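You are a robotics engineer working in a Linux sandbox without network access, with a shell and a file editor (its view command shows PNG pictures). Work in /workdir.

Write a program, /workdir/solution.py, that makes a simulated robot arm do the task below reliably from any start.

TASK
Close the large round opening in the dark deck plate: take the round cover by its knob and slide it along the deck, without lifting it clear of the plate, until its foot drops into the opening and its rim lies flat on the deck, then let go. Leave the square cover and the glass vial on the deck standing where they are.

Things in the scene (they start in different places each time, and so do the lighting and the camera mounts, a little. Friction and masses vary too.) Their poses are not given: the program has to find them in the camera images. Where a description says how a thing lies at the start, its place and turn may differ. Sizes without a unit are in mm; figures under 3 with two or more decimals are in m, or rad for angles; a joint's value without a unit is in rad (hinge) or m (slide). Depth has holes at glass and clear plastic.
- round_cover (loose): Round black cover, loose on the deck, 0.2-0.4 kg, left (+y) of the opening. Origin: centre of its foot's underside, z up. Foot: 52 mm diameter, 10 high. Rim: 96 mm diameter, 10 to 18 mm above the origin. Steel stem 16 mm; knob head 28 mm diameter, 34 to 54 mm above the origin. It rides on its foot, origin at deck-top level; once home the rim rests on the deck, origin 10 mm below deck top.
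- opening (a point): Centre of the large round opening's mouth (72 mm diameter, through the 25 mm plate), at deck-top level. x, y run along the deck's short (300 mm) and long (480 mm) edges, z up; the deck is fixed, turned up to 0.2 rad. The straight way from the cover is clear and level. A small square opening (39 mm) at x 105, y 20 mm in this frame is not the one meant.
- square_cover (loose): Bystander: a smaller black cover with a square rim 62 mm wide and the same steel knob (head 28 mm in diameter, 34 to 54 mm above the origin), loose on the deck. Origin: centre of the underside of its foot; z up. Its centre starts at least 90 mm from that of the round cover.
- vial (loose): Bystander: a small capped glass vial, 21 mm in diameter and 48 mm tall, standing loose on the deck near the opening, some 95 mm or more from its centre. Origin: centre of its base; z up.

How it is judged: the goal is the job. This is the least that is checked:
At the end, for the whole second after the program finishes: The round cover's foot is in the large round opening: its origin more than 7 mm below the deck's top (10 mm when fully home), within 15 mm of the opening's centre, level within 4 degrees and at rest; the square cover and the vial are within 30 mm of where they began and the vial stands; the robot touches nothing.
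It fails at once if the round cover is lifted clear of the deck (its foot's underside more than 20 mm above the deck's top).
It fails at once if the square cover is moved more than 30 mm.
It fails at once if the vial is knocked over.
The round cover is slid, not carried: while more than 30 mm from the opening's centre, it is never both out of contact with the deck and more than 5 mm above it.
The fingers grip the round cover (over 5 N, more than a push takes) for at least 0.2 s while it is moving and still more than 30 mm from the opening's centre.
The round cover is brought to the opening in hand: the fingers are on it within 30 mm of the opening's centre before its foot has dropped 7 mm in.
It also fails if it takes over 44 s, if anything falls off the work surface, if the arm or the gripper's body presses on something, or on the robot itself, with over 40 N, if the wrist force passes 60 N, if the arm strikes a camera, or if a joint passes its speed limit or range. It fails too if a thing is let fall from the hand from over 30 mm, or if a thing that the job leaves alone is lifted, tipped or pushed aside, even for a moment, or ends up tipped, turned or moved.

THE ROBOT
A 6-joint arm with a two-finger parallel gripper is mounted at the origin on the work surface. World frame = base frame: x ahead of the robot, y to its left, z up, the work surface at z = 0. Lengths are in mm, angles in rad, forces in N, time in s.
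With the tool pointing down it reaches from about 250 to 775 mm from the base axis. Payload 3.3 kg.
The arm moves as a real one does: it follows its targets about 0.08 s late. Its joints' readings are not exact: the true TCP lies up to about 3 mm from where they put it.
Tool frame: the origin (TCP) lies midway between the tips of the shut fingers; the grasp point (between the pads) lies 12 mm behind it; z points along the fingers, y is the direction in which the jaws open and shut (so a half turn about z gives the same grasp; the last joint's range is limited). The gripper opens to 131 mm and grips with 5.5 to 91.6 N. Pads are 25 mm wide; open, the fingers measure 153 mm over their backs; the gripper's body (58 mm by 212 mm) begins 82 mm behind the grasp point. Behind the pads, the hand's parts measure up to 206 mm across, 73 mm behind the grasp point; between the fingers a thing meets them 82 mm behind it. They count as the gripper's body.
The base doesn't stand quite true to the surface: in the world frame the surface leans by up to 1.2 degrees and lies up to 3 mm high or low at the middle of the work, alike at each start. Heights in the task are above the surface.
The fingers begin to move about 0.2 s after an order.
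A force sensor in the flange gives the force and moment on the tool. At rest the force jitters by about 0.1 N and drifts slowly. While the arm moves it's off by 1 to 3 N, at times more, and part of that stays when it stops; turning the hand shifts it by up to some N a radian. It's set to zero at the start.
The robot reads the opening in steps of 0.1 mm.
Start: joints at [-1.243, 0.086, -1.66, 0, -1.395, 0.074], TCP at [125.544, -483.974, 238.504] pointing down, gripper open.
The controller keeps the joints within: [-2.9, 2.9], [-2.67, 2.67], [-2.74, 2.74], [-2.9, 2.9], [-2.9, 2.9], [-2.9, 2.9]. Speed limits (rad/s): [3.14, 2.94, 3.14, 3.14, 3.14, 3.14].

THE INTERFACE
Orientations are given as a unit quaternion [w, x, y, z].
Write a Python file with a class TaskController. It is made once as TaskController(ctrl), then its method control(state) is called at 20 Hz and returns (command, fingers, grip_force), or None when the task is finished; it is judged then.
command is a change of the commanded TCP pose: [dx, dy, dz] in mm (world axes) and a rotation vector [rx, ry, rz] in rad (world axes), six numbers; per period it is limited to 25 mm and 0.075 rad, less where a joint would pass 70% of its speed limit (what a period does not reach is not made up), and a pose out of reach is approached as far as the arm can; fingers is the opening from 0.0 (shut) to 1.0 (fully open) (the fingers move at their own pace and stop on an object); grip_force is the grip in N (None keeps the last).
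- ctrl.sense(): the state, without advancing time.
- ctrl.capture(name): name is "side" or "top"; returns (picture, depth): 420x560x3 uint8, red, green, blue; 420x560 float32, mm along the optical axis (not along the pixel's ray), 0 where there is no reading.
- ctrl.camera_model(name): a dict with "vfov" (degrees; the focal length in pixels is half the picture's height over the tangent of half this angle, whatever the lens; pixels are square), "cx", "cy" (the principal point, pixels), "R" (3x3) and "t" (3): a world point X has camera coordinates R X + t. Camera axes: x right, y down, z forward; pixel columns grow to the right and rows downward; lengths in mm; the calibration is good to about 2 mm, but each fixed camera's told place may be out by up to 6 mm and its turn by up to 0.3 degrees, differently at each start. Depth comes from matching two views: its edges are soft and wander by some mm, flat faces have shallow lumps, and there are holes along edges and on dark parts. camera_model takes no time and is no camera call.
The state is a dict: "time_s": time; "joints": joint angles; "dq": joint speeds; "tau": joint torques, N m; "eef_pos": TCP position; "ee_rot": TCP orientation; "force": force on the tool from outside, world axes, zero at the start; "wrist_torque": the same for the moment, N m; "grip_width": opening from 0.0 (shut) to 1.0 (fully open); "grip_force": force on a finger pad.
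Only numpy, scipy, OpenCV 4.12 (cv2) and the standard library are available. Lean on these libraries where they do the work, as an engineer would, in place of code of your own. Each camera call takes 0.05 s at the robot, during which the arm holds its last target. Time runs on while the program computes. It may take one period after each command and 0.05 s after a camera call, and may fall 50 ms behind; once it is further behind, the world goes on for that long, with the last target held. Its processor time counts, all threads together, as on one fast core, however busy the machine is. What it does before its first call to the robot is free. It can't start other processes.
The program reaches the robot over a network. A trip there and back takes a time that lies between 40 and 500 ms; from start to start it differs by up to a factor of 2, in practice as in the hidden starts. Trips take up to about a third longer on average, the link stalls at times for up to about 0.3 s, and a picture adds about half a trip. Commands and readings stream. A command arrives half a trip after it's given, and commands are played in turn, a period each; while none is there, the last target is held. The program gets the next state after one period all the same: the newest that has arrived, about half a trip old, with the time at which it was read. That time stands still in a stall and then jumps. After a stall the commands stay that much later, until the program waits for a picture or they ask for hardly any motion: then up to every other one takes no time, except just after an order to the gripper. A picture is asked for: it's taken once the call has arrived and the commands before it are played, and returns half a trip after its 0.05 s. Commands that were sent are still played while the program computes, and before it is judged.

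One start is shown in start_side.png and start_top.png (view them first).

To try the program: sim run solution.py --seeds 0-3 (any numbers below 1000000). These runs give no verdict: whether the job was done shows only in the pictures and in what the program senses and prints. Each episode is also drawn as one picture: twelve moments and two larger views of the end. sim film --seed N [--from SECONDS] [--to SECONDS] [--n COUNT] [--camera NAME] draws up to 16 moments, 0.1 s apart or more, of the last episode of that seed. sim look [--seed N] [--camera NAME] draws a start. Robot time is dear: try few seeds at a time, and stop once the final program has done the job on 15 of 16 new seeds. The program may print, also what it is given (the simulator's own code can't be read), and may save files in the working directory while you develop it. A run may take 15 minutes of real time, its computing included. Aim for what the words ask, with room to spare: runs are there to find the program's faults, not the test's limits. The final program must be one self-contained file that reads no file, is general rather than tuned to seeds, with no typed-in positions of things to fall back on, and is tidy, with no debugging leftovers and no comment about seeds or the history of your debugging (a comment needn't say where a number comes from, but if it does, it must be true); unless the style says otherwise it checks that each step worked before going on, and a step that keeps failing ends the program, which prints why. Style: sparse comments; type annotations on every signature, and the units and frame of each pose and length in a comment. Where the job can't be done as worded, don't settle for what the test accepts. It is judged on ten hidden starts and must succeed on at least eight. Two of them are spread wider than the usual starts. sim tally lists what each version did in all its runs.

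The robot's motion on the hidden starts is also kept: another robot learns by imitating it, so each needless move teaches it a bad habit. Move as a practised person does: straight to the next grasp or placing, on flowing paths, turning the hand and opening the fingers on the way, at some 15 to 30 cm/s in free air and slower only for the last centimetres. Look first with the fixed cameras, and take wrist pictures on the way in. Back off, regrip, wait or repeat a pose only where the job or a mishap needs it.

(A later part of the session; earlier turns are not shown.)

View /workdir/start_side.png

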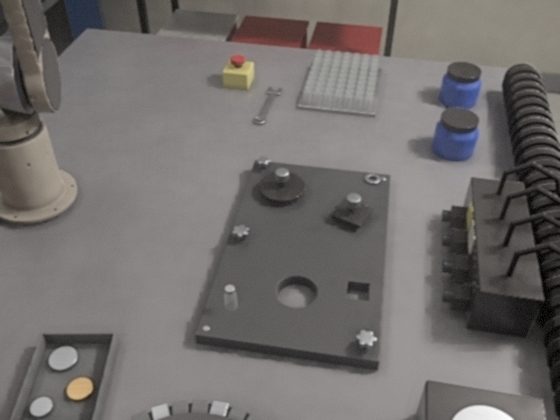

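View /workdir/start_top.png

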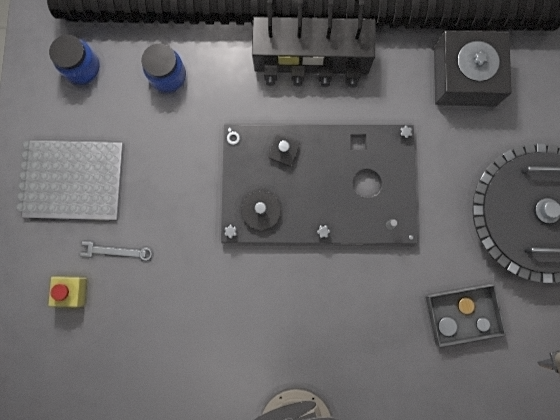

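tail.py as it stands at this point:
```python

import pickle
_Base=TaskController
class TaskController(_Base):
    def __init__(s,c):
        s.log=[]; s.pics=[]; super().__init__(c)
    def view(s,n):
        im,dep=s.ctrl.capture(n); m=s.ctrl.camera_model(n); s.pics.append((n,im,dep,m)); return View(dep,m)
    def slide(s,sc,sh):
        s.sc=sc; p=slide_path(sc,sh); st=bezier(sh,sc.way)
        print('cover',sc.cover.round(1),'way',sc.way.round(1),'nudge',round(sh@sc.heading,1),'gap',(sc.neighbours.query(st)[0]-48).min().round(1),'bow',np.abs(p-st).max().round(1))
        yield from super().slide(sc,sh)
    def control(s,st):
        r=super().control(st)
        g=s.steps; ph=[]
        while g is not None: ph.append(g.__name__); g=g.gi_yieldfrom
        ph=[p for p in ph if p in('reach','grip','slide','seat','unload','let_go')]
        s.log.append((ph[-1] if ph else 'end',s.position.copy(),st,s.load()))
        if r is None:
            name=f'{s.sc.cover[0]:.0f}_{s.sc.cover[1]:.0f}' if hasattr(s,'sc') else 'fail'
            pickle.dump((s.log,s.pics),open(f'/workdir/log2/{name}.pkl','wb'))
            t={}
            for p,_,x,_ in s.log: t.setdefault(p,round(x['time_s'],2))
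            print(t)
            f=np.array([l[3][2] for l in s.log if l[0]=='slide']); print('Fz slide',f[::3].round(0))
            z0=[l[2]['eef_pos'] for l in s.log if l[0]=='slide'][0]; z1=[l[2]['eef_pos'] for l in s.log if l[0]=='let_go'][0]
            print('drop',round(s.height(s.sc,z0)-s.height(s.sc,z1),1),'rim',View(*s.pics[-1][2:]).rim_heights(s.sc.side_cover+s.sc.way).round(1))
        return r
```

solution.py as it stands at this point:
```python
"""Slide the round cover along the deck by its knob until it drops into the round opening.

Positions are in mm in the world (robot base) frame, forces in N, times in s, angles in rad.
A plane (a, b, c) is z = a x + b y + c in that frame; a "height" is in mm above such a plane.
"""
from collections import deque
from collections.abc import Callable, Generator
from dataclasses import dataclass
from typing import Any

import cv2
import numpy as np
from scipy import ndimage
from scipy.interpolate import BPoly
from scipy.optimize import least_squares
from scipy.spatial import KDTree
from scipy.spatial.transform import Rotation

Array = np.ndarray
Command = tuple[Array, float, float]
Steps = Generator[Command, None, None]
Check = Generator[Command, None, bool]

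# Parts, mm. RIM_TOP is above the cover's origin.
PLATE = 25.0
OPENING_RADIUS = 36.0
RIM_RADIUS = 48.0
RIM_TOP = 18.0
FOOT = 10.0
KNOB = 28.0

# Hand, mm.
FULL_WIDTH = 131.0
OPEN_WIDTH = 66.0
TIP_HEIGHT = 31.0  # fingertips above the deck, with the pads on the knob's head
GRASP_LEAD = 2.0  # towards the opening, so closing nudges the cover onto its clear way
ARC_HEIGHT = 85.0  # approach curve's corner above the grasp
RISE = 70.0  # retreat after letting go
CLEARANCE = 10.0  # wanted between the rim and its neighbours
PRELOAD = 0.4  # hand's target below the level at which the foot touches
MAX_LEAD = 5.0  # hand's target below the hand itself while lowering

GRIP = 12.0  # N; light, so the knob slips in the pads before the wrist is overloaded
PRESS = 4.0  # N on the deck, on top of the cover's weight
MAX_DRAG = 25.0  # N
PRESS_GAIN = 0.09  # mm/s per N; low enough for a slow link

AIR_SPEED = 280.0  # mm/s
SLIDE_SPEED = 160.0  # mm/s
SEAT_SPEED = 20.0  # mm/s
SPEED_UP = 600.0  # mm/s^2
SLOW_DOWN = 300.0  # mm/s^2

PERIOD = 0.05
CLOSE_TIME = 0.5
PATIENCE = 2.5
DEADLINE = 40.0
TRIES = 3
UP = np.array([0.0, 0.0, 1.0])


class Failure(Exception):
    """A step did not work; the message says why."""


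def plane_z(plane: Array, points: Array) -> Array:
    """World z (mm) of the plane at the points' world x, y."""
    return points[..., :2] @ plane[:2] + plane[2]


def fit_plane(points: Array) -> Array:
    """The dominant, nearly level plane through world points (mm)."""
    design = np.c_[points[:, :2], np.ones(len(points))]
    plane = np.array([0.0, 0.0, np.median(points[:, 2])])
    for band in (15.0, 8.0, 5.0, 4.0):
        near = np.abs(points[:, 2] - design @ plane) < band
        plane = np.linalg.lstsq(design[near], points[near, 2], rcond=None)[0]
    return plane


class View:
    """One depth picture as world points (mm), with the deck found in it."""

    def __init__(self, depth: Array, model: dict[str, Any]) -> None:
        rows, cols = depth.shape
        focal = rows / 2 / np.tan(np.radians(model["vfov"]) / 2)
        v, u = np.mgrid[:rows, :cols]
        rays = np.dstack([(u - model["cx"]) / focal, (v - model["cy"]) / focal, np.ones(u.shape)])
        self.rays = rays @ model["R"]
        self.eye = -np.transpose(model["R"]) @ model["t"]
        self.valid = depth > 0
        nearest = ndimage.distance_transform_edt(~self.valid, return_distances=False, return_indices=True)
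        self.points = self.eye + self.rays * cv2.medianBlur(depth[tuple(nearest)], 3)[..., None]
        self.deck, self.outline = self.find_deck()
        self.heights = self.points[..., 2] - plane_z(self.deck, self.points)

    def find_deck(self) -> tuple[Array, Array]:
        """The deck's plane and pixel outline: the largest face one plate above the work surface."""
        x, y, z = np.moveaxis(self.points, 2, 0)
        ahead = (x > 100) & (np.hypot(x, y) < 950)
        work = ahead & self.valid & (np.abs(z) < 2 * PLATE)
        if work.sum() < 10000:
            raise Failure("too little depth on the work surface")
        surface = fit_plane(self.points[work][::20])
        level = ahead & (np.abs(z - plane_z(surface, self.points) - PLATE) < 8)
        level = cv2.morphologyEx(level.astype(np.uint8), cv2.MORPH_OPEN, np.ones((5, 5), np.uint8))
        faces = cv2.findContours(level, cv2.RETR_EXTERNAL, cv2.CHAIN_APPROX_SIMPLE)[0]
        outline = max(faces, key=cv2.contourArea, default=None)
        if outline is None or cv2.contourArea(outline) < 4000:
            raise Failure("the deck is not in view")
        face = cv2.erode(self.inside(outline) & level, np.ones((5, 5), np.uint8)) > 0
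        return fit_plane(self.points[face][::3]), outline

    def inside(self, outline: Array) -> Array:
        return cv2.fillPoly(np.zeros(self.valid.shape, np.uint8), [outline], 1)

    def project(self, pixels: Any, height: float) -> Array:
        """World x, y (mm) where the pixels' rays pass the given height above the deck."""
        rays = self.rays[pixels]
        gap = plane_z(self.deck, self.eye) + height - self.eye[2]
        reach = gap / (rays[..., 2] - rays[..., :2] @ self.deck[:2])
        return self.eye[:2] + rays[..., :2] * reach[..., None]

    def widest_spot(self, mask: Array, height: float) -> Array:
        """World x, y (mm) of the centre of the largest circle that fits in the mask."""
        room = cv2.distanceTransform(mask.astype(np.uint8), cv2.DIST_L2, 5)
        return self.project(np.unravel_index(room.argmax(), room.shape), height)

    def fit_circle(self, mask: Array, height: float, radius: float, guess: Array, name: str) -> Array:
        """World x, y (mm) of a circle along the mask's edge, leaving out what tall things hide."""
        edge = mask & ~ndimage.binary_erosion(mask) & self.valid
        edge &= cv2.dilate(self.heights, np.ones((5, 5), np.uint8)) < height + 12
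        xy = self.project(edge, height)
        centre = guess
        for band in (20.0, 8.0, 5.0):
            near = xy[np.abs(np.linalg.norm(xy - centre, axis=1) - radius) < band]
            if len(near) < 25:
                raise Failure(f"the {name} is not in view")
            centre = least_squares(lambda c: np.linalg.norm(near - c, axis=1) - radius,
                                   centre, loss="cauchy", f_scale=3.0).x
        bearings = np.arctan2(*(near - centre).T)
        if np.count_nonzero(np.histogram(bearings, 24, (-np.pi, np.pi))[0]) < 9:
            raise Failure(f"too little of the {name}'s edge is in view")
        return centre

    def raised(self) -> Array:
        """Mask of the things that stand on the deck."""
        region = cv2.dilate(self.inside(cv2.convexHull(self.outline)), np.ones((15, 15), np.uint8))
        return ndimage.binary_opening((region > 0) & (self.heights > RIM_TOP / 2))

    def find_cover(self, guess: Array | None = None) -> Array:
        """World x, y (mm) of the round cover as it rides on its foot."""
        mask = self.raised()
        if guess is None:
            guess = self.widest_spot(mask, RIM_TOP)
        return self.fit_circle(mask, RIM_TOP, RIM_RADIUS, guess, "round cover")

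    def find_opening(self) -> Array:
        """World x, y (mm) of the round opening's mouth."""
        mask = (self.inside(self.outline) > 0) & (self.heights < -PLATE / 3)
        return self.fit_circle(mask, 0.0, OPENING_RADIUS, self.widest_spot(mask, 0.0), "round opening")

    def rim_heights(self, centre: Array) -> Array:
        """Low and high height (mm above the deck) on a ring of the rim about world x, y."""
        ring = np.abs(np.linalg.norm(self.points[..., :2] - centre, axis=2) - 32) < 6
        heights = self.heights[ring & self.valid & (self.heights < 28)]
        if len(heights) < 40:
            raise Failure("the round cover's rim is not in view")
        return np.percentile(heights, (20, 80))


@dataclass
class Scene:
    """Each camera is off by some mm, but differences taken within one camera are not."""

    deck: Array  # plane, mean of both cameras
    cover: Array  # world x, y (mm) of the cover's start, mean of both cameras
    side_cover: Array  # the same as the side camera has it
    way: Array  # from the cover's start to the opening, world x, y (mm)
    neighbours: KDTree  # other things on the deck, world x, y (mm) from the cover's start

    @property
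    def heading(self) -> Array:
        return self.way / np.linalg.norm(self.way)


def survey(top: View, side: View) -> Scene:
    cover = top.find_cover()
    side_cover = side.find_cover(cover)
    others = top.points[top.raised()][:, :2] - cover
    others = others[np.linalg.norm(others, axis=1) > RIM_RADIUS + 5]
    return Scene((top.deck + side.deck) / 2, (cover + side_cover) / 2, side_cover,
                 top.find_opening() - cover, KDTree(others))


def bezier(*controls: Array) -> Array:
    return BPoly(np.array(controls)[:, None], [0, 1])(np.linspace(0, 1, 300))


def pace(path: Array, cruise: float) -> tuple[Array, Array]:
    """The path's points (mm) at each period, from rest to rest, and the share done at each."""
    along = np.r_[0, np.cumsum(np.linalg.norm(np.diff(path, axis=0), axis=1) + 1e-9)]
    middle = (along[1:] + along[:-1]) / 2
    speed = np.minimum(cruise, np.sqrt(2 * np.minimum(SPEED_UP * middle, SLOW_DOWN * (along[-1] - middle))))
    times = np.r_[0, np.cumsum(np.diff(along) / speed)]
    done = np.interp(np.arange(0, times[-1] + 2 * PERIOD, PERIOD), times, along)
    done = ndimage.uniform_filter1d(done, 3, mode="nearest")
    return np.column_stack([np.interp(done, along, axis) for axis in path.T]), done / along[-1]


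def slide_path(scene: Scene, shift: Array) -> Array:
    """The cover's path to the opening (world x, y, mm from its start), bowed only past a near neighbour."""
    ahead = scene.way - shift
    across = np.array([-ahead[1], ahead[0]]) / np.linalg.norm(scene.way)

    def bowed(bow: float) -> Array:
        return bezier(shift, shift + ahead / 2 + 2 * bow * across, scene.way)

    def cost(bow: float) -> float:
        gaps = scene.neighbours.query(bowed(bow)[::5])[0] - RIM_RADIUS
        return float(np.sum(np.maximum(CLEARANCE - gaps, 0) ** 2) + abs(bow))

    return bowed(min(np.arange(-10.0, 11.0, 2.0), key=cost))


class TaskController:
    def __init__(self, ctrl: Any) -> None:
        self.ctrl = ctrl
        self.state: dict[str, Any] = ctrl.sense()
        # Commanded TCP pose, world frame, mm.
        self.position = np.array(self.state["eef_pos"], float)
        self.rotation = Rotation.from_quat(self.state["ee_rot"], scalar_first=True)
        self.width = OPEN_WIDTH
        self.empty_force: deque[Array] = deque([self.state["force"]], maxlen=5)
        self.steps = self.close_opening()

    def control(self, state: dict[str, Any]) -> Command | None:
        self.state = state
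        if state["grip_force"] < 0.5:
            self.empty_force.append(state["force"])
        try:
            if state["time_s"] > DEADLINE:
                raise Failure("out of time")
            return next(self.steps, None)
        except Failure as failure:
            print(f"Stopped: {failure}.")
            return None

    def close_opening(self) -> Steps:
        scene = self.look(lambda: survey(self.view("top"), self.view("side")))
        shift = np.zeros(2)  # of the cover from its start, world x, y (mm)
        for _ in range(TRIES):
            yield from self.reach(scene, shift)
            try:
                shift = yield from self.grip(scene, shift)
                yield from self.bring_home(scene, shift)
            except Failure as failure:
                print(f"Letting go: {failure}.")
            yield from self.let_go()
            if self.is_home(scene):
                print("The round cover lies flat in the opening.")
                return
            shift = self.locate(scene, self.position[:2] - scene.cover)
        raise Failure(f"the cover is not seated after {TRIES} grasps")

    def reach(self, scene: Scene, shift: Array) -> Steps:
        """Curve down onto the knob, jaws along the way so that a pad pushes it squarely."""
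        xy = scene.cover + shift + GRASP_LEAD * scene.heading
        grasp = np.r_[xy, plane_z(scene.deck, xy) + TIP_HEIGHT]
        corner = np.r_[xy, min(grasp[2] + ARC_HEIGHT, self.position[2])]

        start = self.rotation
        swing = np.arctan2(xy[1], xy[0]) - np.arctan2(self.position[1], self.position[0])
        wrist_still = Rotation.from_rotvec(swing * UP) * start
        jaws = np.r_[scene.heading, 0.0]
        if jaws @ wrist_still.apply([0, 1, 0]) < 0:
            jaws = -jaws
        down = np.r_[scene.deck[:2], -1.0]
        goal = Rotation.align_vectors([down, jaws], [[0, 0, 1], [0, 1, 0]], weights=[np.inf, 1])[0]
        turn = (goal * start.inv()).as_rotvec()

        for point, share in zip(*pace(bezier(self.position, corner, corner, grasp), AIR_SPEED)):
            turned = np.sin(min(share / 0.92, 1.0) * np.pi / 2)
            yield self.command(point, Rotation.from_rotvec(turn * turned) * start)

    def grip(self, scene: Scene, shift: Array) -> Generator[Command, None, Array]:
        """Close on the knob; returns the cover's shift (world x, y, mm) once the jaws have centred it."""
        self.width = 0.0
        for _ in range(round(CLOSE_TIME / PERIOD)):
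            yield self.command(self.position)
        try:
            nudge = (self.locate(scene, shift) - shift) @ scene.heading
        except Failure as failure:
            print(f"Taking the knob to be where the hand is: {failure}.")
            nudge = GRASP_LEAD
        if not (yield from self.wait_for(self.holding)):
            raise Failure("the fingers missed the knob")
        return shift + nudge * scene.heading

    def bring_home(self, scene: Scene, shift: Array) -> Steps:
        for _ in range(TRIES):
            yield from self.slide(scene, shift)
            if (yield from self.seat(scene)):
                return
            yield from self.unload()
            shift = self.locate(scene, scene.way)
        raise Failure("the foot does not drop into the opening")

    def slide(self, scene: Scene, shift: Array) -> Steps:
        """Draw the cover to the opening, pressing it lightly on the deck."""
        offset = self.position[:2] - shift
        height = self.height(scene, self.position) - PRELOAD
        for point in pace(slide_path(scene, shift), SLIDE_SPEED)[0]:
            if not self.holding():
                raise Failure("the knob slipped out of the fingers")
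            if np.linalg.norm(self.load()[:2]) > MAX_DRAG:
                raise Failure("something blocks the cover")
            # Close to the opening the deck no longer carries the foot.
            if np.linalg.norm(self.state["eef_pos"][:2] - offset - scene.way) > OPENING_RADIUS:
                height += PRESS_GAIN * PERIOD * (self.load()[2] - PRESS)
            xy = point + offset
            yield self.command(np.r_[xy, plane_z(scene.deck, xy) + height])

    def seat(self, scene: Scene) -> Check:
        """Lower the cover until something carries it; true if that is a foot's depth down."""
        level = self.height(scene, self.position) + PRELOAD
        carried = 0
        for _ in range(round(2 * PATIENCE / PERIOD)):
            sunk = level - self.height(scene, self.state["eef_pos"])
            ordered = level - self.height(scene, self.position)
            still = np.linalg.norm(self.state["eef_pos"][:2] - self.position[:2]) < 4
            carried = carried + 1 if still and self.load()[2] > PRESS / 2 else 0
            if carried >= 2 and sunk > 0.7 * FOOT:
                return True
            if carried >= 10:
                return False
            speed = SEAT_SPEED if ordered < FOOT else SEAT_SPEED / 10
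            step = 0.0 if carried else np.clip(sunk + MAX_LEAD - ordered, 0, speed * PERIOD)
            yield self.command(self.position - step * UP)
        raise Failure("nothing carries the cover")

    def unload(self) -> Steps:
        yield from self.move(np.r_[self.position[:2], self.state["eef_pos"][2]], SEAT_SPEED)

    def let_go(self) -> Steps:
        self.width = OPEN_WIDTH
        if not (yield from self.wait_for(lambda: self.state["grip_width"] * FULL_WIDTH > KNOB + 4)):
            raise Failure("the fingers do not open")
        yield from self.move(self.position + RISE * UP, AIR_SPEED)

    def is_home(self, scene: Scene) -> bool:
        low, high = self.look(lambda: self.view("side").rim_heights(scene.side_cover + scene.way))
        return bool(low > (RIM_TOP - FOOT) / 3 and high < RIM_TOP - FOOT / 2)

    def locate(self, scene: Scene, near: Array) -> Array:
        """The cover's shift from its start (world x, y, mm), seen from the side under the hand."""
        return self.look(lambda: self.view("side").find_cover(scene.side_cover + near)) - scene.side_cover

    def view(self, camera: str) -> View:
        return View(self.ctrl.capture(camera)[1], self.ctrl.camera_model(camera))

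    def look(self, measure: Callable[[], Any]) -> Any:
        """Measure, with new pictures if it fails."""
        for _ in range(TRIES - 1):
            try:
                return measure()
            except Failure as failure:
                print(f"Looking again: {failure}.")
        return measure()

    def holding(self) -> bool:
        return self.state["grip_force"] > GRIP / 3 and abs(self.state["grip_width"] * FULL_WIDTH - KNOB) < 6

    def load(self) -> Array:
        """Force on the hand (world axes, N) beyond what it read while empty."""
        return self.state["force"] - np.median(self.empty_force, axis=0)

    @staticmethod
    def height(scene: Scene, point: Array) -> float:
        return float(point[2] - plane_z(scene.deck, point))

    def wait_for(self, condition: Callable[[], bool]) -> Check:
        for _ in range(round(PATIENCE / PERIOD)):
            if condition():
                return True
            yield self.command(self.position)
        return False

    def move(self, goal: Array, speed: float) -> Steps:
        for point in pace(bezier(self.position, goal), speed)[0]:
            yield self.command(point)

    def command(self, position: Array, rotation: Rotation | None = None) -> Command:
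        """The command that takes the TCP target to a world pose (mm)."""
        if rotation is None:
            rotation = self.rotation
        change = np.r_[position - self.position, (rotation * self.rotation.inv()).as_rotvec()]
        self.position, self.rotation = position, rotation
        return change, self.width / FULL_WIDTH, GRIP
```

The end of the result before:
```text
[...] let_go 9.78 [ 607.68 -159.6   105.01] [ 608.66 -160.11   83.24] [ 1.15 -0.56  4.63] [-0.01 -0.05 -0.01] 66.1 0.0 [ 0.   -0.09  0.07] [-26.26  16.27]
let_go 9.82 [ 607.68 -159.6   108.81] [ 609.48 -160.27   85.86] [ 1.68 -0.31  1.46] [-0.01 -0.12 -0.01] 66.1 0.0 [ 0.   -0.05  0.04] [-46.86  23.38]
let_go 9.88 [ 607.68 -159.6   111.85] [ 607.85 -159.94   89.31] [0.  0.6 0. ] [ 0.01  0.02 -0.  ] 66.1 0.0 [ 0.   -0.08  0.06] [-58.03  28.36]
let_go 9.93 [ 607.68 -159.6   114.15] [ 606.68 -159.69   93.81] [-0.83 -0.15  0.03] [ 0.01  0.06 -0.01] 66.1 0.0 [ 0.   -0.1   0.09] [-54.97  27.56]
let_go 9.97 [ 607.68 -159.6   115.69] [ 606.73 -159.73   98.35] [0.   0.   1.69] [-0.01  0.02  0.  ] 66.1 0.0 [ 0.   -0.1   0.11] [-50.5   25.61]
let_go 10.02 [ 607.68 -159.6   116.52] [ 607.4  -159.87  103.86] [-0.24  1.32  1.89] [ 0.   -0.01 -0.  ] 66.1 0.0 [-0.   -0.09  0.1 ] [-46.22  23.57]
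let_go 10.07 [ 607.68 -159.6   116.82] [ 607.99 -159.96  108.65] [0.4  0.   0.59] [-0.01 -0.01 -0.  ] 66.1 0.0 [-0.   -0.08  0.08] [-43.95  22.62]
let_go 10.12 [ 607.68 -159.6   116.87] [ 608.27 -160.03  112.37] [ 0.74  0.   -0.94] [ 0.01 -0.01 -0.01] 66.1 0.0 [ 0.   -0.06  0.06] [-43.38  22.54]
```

```bash
cd /workdir; python3 - <<'E'
s=open('solution.py').read()
def rep(a,b):
    global s
    assert s.count(a)==1,a
    s=s.replace(a,b)
rep("""            yield from self.slide(scene, shift)
            if (yield from self.seat(scene)):""","""            level = yield from self.slide(scene, shift)
            if (yield from self.seat(scene, level)):""")
rep('''shift: Array) -> Steps:
        """Draw the cover to the opening, pressing it lightly on the deck."""''','''shift: Array) -> Generator[Command, None, float]:
        """Draw the cover to the opening, pressing lightly; returns the TCP's height (mm) with the foot on the deck."""''')
rep("        height = self.height(scene, self.position) - PRELOAD\n","        level = self.height(scene, self.state[\"eef_pos\"])\n        height = level - PRELOAD\n")
rep("""(self.load()[2] - PRESS)
""","""(self.load()[2] - PRESS)
                level = self.height(scene, self.state["eef_pos"])
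""")
rep("""plane_z(scene.deck, xy) + height])
""","""plane_z(scene.deck, xy) + height])
        return level
""")
rep("def seat(self, scene: Scene) -> Check:","def seat(self, scene: Scene, level: float) -> Check:")
rep("true if that is a foot's depth down.","true if that is a foot's depth below level (mm).")
rep("        level = self.height(scene, self.position) + PRELOAD\n","")
rep("SEAT_SPEED if ordered < FOOT else SEAT_SPEED / 10","SEAT_SPEED if ordered < FOOT + 1 else SEAT_SPEED / 5")
rep("PRESS_GAIN = 0.09","PRESS_GAIN = 0.12")
open('solution.py','w').write(s)
t=open('tail.py').read().replace("yield from super().slide(sc,sh)","return (yield from super().slide(sc,sh))")
t=t.replace("            z0=","            h=np.array([s.height(s.sc,l[2]['eef_pos']) for l in s.log if l[0]=='slide']); print('dh',(h-h[0])[::3].round(1))\n            z0=")
t="\nimport numpy; numpy.set_printoptions(linewidth=200,suppress=True)"+t
open('tail.py','w').write(t)
E
cat solution.py tail.py > dbg.py; sim run dbg.py --seeds 5-8
```

```text
seed 5: ran (10.92 s, 0.12 s of it while the program computed)
  peaks (forces smoothed over 0.04 s; joint_speed as a share of its limit): {'wrist_N': 26.19, 'joint_speed': 0.24}
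  printed:
    cover [564.8 199.9] way [ -94.6 -236.6] nudge 5.1 gap 41.3 bow 0.0
    The round cover lies flat in the opening.
    {'reach': 0.0, 'grip': 4.36, 'slide': 5.09, 'seat': 7.14, 'let_go': 7.99, 'end': 9.28}
    Fz slide [ 3.  5. 19. 18. 16. 16. 14. 12. 10. 10.  9.  9.  6.  5.]
    dh [ 0.  -0.  -0.1 -0.1 -0.1 -0.2 -0.2 -0.2 -0.2 -0.2 -0.2 -0.2 -0.2 -0.4]
    drop 10.4 rim [ 8.7 10.3]
seed 6: ran (9.85 s, 0.17 s of it while the program computed)
  peaks (forces smoothed over 0.04 s; joint_speed as a share of its limit): {'wrist_N': 27.98, 'joint_speed': 0.22}
  printed:
    cover [587.5  60. ] way [-105.1 -133.8] nudge 2.2 gap 67.0 bow 0.0
    The round cover lies flat in the opening.
    {'reach': 0.0, 'grip': 3.83, 'slide': 4.64, 'seat': 6.19, 'let_go': 7.03, 'end': 8.33}
    Fz slide [ 1.  8. 19. 17. 14. 13. 13. 12.  9.  7. -4.]
    dh [ 0.  -0.  -0.2 -0.2 -0.2 -0.2 -0.2 -0.2 -0.3 -0.4 -1.7]
    drop 10.5 rim [6.5 8.7]
seed 7: ran (9.26 s, 0.13 s of it while the program computed)
  peaks (forces smoothed over 0.04 s; joint_speed as a share of its limit): {'wrist_N': 24.0, 'joint_speed': 0.22}
  printed:
    cover [516.1  -0.9] way [ -58.  -128.8] nudge 3.2 gap 61.1 bow 0.0
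    The round cover lies flat in the opening.
    {'reach': 0.0, 'grip': 3.49, 'slide': 4.23, 'seat': 5.59, 'let_go': 6.44, 'end': 7.73}
    Fz slide [ 2.  3. 20. 19. 17. 16. 14. 12.  8.]
    dh [ 0.  -0.  -0.1 -0.1 -0.  -0.   0.   0.  -0.4]
    drop 10.1 rim [ 7.5 10.1]
seed 8: ran (10.82 s, 0.13 s of it while the program computed)
  peaks (forces smoothed over 0.04 s; joint_speed as a share of its limit): {'wrist_N': 24.33, 'joint_speed': 0.33}
  printed:
    cover [385.1 301.2] way [  60.7 -258.3] nudge 5.8 gap 7.5 bow 3.8
    The round cover lies flat in the opening.
    {'reach': 0.0, 'grip': 4.19, 'slide': 5.03, 'seat': 7.12, 'let_go': 7.99, 'end': 9.29}
    Fz slide [ 1.  6. 18. 17. 14. 13. 12. 10. 10.  9.  7.  4.  4. -3.]
    dh [ 0.  -0.  -0.1 -0.1 -0.2 -0.2 -0.3 -0.3 -0.3 -0.3 -0.3 -0.3 -0.4 -0.4]
    drop 10.4 rim [8.  9.7]
seed 5 drawn, picture: /workdir/pics/film_16_5.png
seed 6 drawn, picture: /workdir/pics/film_16_6.png
seed 7 drawn, picture: /workdir/pics/film_16_7.png
seed 8 drawn, picture: /workdir/pics/film_16_8.png
4 run
```

```bash
cd /workdir; python3 - <<'E'
s=open('solution.py').read()
def rep(a,b):
    global s
    assert s.count(a)==1,a
    s=s.replace(a,b)
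rep("""        level = self.height(scene, self.state["eef_pos"])
        height = level - PRELOAD
""","""        height = level = self.height(scene, self.state["eef_pos"])
""")
rep("PRELOAD = 0.4  # hand's target below the level at which the foot touches\n","")
open('solution.py','w').write(s)
E
cat solution.py tail.py > dbg.py; cat dbg.py - > fault.py <<'E'
_B2=TaskController
class TaskController(_B2):
    def grip(s,sc,sh):
        r=yield from super().grip(sc,sh)
        if not hasattr(s,'did'):
            s.did=1; r=r+17*sc.heading
        return r
E
cat dbg.py - > fault2.py <<'E'
_B2=TaskController
class TaskController(_B2):
    def reach(s,sc,sh):
        if not hasattr(s,'did'):
            s.did=1; sh=sh+34*np.array([-sc.heading[1],sc.heading[0]])
        yield from super().reach(sc,sh)
E
sim run dbg.py --seeds 9-11; sim run fault.py --seeds 6; sim run fault2.py --seeds 7
```

View /workdir/pics/film_16_8.png

```text
seed 9: ran (10.17 s, 0.13 s of it while the program computed)
  peaks (forces smoothed over 0.04 s; joint_speed as a share of its limit): {'wrist_N': 18.99, 'joint_speed': 0.22}
  printed:
    cover [573.9  84.5] way [ -60.9 -255.9] nudge 0.9 gap 41.5 bow 0.0
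    The round cover lies flat in the opening.
    {'reach': 0.0, 'grip': 3.83, 'slide': 4.33, 'seat': 6.55, 'let_go': 7.41, 'end': 8.65}
    Fz slide [ 2.  5. 18. 17. 14. 15. 14. 13. 12. 12. 12. 12. 12.  4.]
    dh [ 0.  -0.  -0.1 -0.1 -0.   0.   0.1  0.1  0.2  0.2  0.3  0.3  0.3  0.3]
    drop 9.6 rim [ 7.8 10.1]
seed 10: ran (10.12 s, 0.13 s of it while the program computed)
  peaks (forces smoothed over 0.04 s; joint_speed as a share of its limit): {'wrist_N': 14.32, 'joint_speed': 0.22}
  printed:
    cover [578.5  56.5] way [  10.7 -129.3] nudge 1.2 gap 30.3 bow 0.0
    The round cover lies flat in the opening.
    {'reach': 0.0, 'grip': 3.84, 'slide': 4.62, 'seat': 5.92, 'let_go': 7.07, 'end': 8.45}
    Fz slide [ 1.  5.  5.  6.  6. 15. 13. 13. 13.]
    dh [ 0.  -0.  -0.  -0.   0.   0.   0.2  0.2  0.3]
    drop 9.6 rim [7. 9.]
seed 11: ran (9.11 s, 0.14 s of it while the program computed)
  peaks (forces smoothed over 0.04 s; joint_speed as a share of its limit): {'wrist_N': 25.42, 'joint_speed': 0.22}
  printed:
    cover [476.  -58.7] way [-43.  -97.1] nudge 2.8 gap 63.9 bow 0.0
    The round cover lies flat in the opening.
    {'reach': 0.0, 'grip': 3.28, 'slide': 4.17, 'seat': 5.32, 'let_go': 6.22, 'end': 7.52}
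    Fz slide [ 5.  5. 18. 15. 14. 12. 11. -3.]
    dh [ 0.   0.  -0.1 -0.1 -0.  -0.1 -0.2 -0.9]
    drop 10.2 rim [7.4 9.4]
seed 9 drawn, picture: /workdir/pics/film_19_9.png
seed 10 drawn, picture: /workdir/pics/film_19_10.png
seed 11 drawn, picture: /workdir/pics/film_19_11.png
3 run
seed 6: ran (11.02 s, 0.11 s of it while the program computed)
  peaks (forces smoothed over 0.04 s; joint_speed as a share of its limit): {'wrist_N': 18.41, 'joint_speed': 0.22}
  printed:
    cover [588.   59.2] way [-105.1 -133.8] nudge 18.9 gap 67.0 bow 0.0
    cover [588.   59.2] way [-105.1 -133.8] nudge 146.6 gap 67.0 bow 0.0
    The round cover lies flat in the opening.
    {'reach': 0.0, 'grip': 3.82, 'slide': 4.64, 'seat': 6.08, 'unload': 6.54, 'let_go': 8.26, 'end': 9.52}
    Fz slide [ 1.  6. 18. 15. 12. 11. 11. 10.  7.  7. 15. 15.  9. -3.]
    dh [ 0.  -0.  -0.1 -0.2 -0.2 -0.2 -0.3 -0.3 -0.4 -0.4 -0.6 -0.9 -1.4 -3.3]
    drop 10.8 rim [7.6 9.6]
seed 6 drawn, picture: /workdir/pics/film_20_6.png
1 run
seed 7: ran (15.54 s, 0.12 s of it while the program computed)
  peaks (forces smoothed over 0.04 s; joint_speed as a share of its limit): {'wrist_N': 23.77, 'joint_speed': 0.22}
  printed:
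    Letting go: the fingers missed the knob.
    cover [516.1  -0.9] way [ -58.  -128.8] nudge 1.9 gap 59.3 bow 0.0
    The round cover lies flat in the opening.
    {'reach': 0.0, 'grip': 3.47, 'let_go': 6.74, 'slide': 9.99, 'seat': 11.37, 'end': 13.98}
    Fz slide [ 1.  3. 17. 16. 13. 13. 12. 10. -2.]
    dh [ 0.  -0.  -0.1 -0.1 -0.  -0.   0.  -0.  -0.4]
    drop 0.6 rim [6.8 9.3]
seed 7 drawn, picture: /workdir/pics/film_21_7.png
1 run
```

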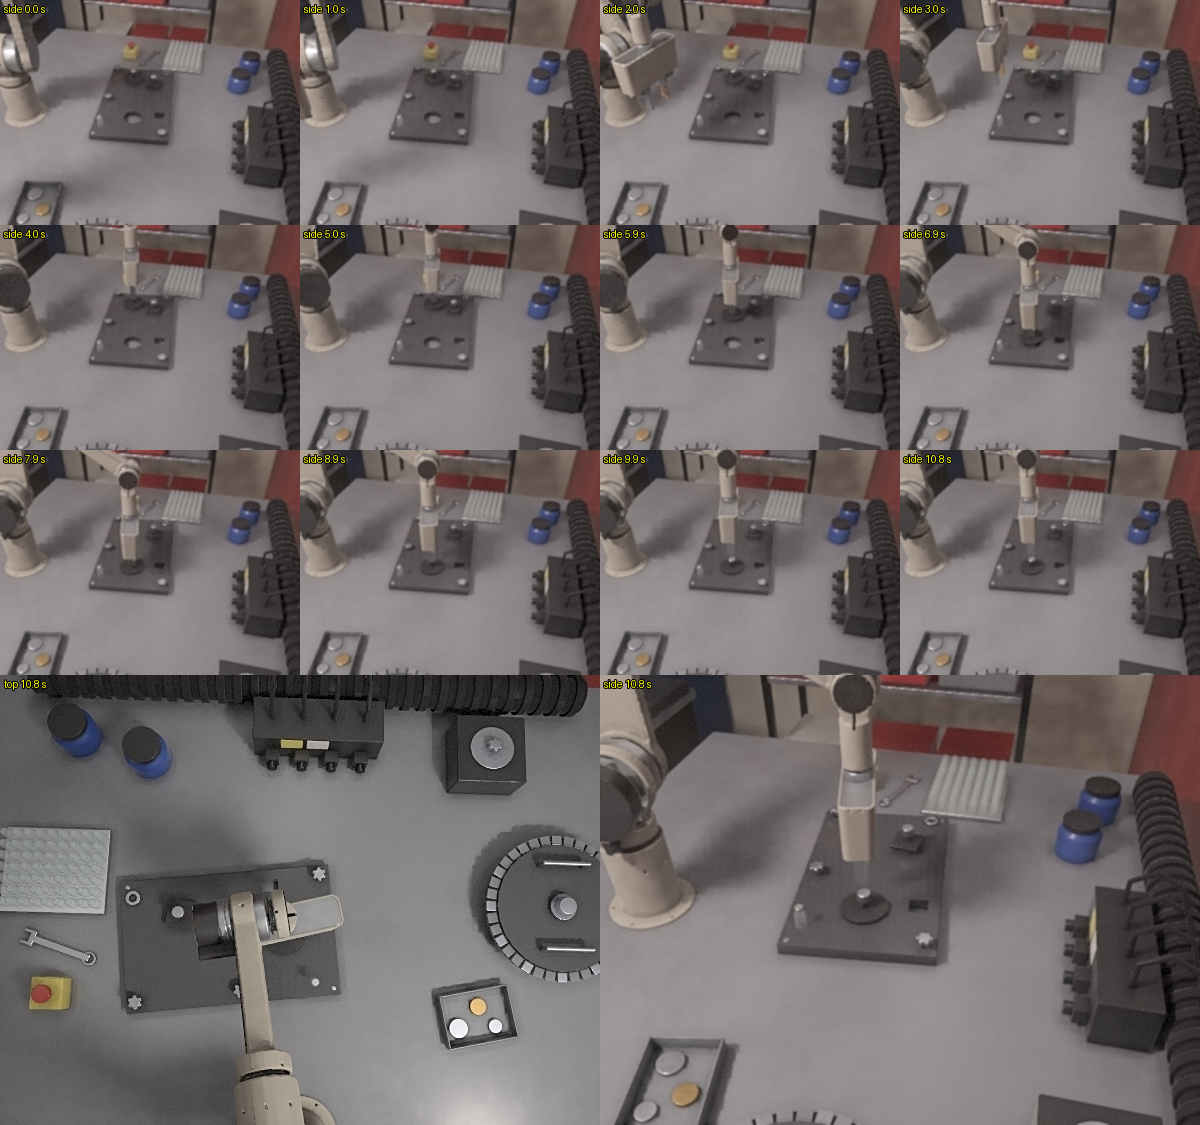

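```bash
cd /workdir; cat > v3.py <<'E'
import pickle
from solution import *
log,p=pickle.load(open('log2/385_301.pkl','rb'));r=[]
for n,im,dep,m in p[:3]:
    v=View(dep,m)
    c=cv2.applyColorMap(np.clip((v.heights+35)/100*255,0,255).astype(np.uint8),cv2.COLORMAP_TURBO)
    cv2.polylines(c,[v.outline],True,(255,255,255));r.append(c)
cv2.imwrite('a.png',np.hstack(r))
print(min(np.hypot(*l[2]['eef_pos'][:2]) for l in log), np.array([l[2]['joints'] for l in log]).min(0))
E
python3 v3.py
```

View /workdir/a.png

```text
271.07936330841443 [-1.24301153e+00 -5.19638446e-01 -2.26574725e+00 -1.27185588e-05
 -1.40667808e+00 -1.70062135e-01]
```

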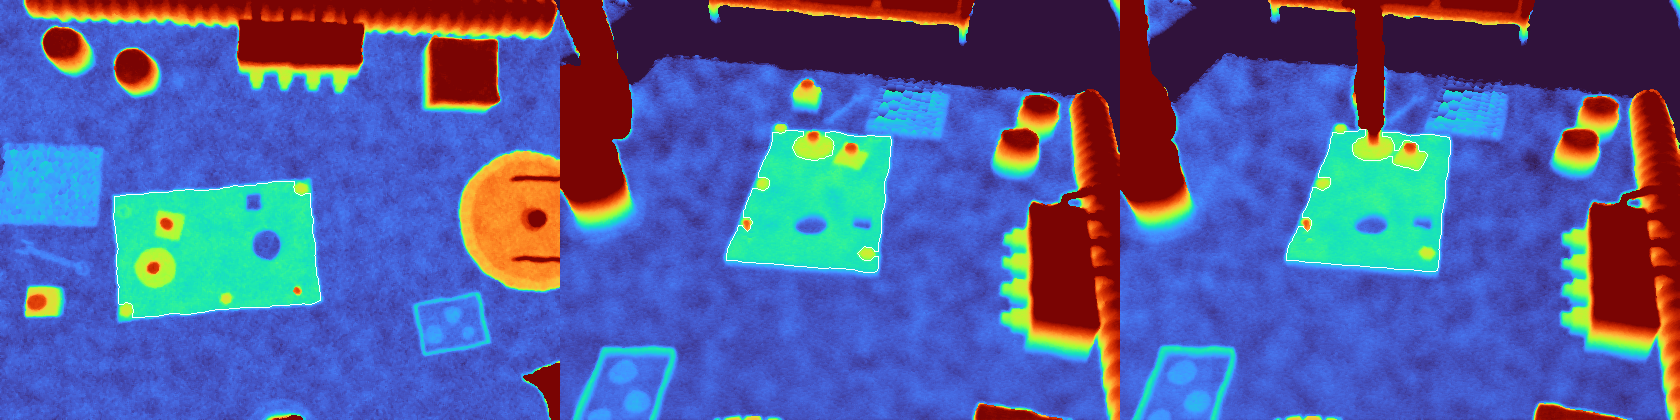

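```bash
cd /workdir; python3 - <<'E'
s=open('solution.py').read()
def rep(a,b):
    global s
    assert s.count(a)==1,a
    s=s.replace(a,b)
rep("""def slide_path(""",'''def approach_path(start: Array, grasp: Array) -> Array:
    """A curve (world, mm) that comes down upright on the grasp and keeps clear of the base."""
    corner = np.r_[grasp[:2], min(grasp[2] + ARC_HEIGHT, start[2])]
    path = bezier(start, corner, corner, grasp)
    radii = np.linalg.norm(path[:, :2], axis=1)
    outward = path[radii.argmin(), :2] * max(INNER_REACH / radii.min() - 1, 0)
    covered = np.linalg.norm(path[:, :2] - start[:2], axis=1)
    path[:, :2] += np.outer(np.sin(np.pi * covered / max(covered[-1], 1e-6)), outward)
    return path


def slide_path(''')
rep("""        corner = np.r_[xy, min(grasp[2] + ARC_HEIGHT, self.position[2])]
""","")
rep("pace(bezier(self.position, corner, corner, grasp), AIR_SPEED)","pace(approach_path(self.position, grasp), AIR_SPEED)")
rep("RISE = 70.0","INNER_REACH = 310.0  # from the base axis\nRISE = 70.0")
rep('"""Draw the cover to the opening, pressing lightly; returns the TCP\'s height (mm) with the foot on the deck."""','"""Draw the cover to the opening, kept on the deck; returns the TCP\'s sliding height (mm)."""')
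rep("PRESS = 4.0  # N on the deck, on top of the cover's weight","PRESS = 4.0  # N aimed for on the deck, on top of the cover's weight")
rep("""PERIOD = 0.05
CLOSE_TIME = 0.5
PATIENCE = 2.5
DEADLINE = 40.0""","""PERIOD = 0.05  # s
CLOSE_TIME = 0.5  # s
PATIENCE = 2.5  # s
DEADLINE = 40.0  # s""")
rep("""    def move(self, goal: Array, speed: float) -> Steps:
""","""    def move(self, goal: Array, speed: float) -> Steps:
        \"\"\"Straight to a world position (mm).\"\"\"
""")
rep("""    def unload(self) -> Steps:
        yield from self.move(np.r_[self.position[:2], self.state["eef_pos"][2]], SEAT_SPEED)
""","""    def unload(self) -> Steps:
        \"\"\"Stop pressing down.\"\"\"
        yield from self.move(np.r_[self.position[:2], self.state["eef_pos"][2]], SEAT_SPEED)
""")
open('solution.py','w').write(s)
E
python3 - <<'E'
import sys; sys.path.insert(0,'/workdir')
from solution import *
for g in ([330,350,57],[385,301,57],[300,250,57],[600,0,57]):
    p=approach_path(np.array([125.,-484,238]),np.array(g,float)); q=pace(p,280)[0]
    d=np.linalg.norm(q[:,:2]-g[:2],axis=1)
    print(np.hypot(*q[:,:2].T).min().round(), q[-1], 'off-centre when tips 6 mm over the knob', d[q[:,2]<57+29].max().round(1), len(q)*.05)
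E
rm log2/*; cat solution.py tail.py > dbg.py; sim run dbg.py --seeds 100-107 | grep -v -e drawn -e "^    dh"
cat > by.py <<'E'
import pickle,glob
from solution import *
for fn in sorted(glob.glob('log2/*.pkl')):
    log,p=pickle.load(open(fn,'rb')); t,a,b=(View(*p[i][2:]) for i in (0,1,-1)); sc=survey(t,a)
    def tall(v):
        n,l=cv2.connectedComponents((v.raised()&(v.heights>36)&(v.heights<62)).astype(np.uint8))
        return [np.median(v.points[l==i][:,:2],0) for i in range(1,n) if (l==i).sum()>12]
    B=np.array(tall(b)); o=[]
    for c in tall(a):
        tgt=c+sc.way if np.linalg.norm(c-sc.side_cover)<25 else c
        o.append(('cover ' if tgt is not c else '')+f'{np.linalg.norm(B-tgt,axis=1).min():.1f}')
    print(fn,o)
E
python3 by.py
```

```text
310.0 [330. 350.  57.] off-centre when tips 6 mm over the knob 1.2 4.05
310.0 [385. 301.  57.] off-centre when tips 6 mm over the knob 1.2 3.9000000000000004
306.0 [300. 250.  57.] off-centre when tips 6 mm over the knob 1.1 3.7
428.0 [ 6.00000000e+02 -2.42251423e-18  5.70000000e+01] off-centre when tips 6 mm over the knob 1.4 3.4000000000000004
seed 100: ran (9.47 s, 0.18 s of it while the program computed)
  peaks (forces smoothed over 0.04 s; joint_speed as a share of its limit): {'wrist_N': 19.31, 'joint_speed': 0.19}
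  printed:
    cover [655.5 -86.7] way [-103.2  -89.7] nudge 5.4 gap 59.8 bow 0.0
    The round cover lies flat in the opening.
    {'reach': 0.0, 'grip': 3.71, 'slide': 4.43, 'seat': 5.73, 'let_go': 6.63, 'end': 7.93}
    Fz slide [ 1.  3. 18. 18. 13. 12. 11.  8. -3.]
    drop 10.7 rim [7.8 9.6]
seed 101: ran (10.89 s, 0.18 s of it while the program computed)
  peaks (forces smoothed over 0.04 s; joint_speed as a share of its limit): {'wrist_N': 21.11, 'joint_speed': 0.21}
  printed:
    cover [631.5  61.2] way [ -80.3 -210. ] nudge 0.9 gap 57.5 bow 0.0
    The round cover lies flat in the opening.
    {'reach': 0.0, 'grip': 3.97, 'slide': 4.88, 'seat': 6.78, 'let_go': 7.78, 'end': 8.84}
    Fz slide [ 3.  3. 17. 18. 14. 13. 12. 12. 11. 10. 10.  7. -3.]
    drop 10.5 rim [7.2 8.8]
seed 102: ran (10.4 s, 0.17 s of it while the program computed)
  peaks (forces smoothed over 0.04 s; joint_speed as a share of its limit): {'wrist_N': 20.74, 'joint_speed': 0.28}
  printed:
    cover [406.6 135.9] way [  33.  -222.8] nudge 3.8 gap 27.2 bow 0.0
    The round cover lies flat in the opening.
    {'reach': 0.0, 'grip': 3.72, 'slide': 4.49, 'seat': 6.34, 'let_go': 7.48, 'end': 8.83}
    Fz slide [ 6.  7. 14. 13. 12. 11.  9.  8.  9.  8.  8.  6. -3.]
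    drop 10.0 rim [8.2 9.8]
seed 103: ran (9.92 s, 0.18 s of it while the program computed)
  peaks (forces smoothed over 0.04 s; joint_speed as a share of its limit): {'wrist_N': 18.73, 'joint_speed': 0.22}
  printed:
    cover [545.3  54.2] way [ -42.8 -114.8] nudge -4.3 gap 45.2 bow 0.0
    The round cover lies flat in the opening.
    {'reach': 0.0, 'grip': 3.73, 'slide': 4.55, 'seat': 5.84, 'let_go': 6.99, 'end': 8.35}
    Fz slide [ 0.  2. 19. 17. 15. 15. 14. 10. 10.]
    drop 10.0 rim [6.8 8.8]
seed 104: ran (10.19 s, 0.14 s of it while the program computed)
  peaks (forces smoothed over 0.04 s; joint_speed as a share of its limit): {'wrist_N': 22.78, 'joint_speed': 0.21}
  printed:
    cover [612.1  62. ] way [ -93.9 -208.4] nudge 2.8 gap 32.9 bow 0.0
    The round cover lies flat in the opening.
    {'reach': 0.0, 'grip': 3.87, 'slide': 4.37, 'seat': 6.42, 'let_go': 7.37, 'end': 8.66}
    Fz slide [ 1.  7. 18. 16. 15. 12. 11. 10. 10. 10.  8.  6. -4.]
    drop 10.7 rim [7.  9.3]
seed 105: ran (10.75 s, 0.18 s of it while the program computed)
  peaks (forces smoothed over 0.04 s; joint_speed as a share of its limit): {'wrist_N': 24.49, 'joint_speed': 0.25}
  printed:
    cover [511.2 178.2] way [ -17.9 -296.4] nudge 0.9 gap -18.9 bow 10.0
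    The round cover lies flat in the opening.
    {'reach': 0.0, 'grip': 4.07, 'slide': 4.57, 'seat': 7.08, 'let_go': 7.93, 'end': 9.22}
    Fz slide [-0.  5. 18. 19. 15. 14. 13. 13. 13. 12. 12. 11. 11. 13.  5. -3.]
    drop 9.5 rim [6.5 9.4]
seed 106: ran (11.27 s, 0.17 s of it while the program computed)
  peaks (forces smoothed over 0.04 s; joint_speed as a share of its limit): {'wrist_N': 18.84, 'joint_speed': 0.24}
  printed:
    cover [554.4 177.2] way [  26.2 -310.9] nudge 4.5 gap 0.5 bow 9.8
    The round cover lies flat in the opening.
    {'reach': 0.0, 'grip': 4.08, 'slide': 4.94, 'seat': 7.35, 'let_go': 8.44, 'end': 9.74}
    Fz slide [ 2.  4. 17. 16. 13. 12. 12. 10. 10.  9. -2. -4. -4. -4. -4. -5.]
    drop 10.7 rim [6.1 9.1]
seed 107: ran (10.61 s, 0.12 s of it while the program computed)
  peaks (forces smoothed over 0.04 s; joint_speed as a share of its limit): {'wrist_N': 17.11, 'joint_speed': 0.25}
  printed:
    cover [489.4 130.8] way [  59.  -293.2] nudge 5.3 gap 6.6 bow 3.9
    The round cover lies flat in the opening.
    {'reach': 0.0, 'grip': 3.77, 'slide': 4.64, 'seat': 6.94, 'let_go': 7.79, 'end': 9.1}
    Fz slide [ 1.  1. 15. 16. 14. 11.  6.  5.  4.  4. -4. -3. -3. -3. -4. -3.]
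    drop 11.1 rim [7.8 9.8]
8 run
log2/407_136.pkl ['cover 2.0', '0.9', '1.5']
log2/489_131.pkl ['cover 4.5', '0.1', '2.6']
log2/511_178.pkl ['cover 3.4', '211.9', '0.7']
log2/545_54.pkl ['197.8', 'cover 0.8', '1.2']
log2/554_177.pkl ['cover 6.8', '1.2', '0.4']
log2/612_62.pkl ['49.8', 'cover 1.0', '2.0']
log2/631_61.pkl ['164.2', 'cover 1.5', '1.3']
log2/656_-87.pkl ['227.5', 'cover 1.1', '1.4']
```

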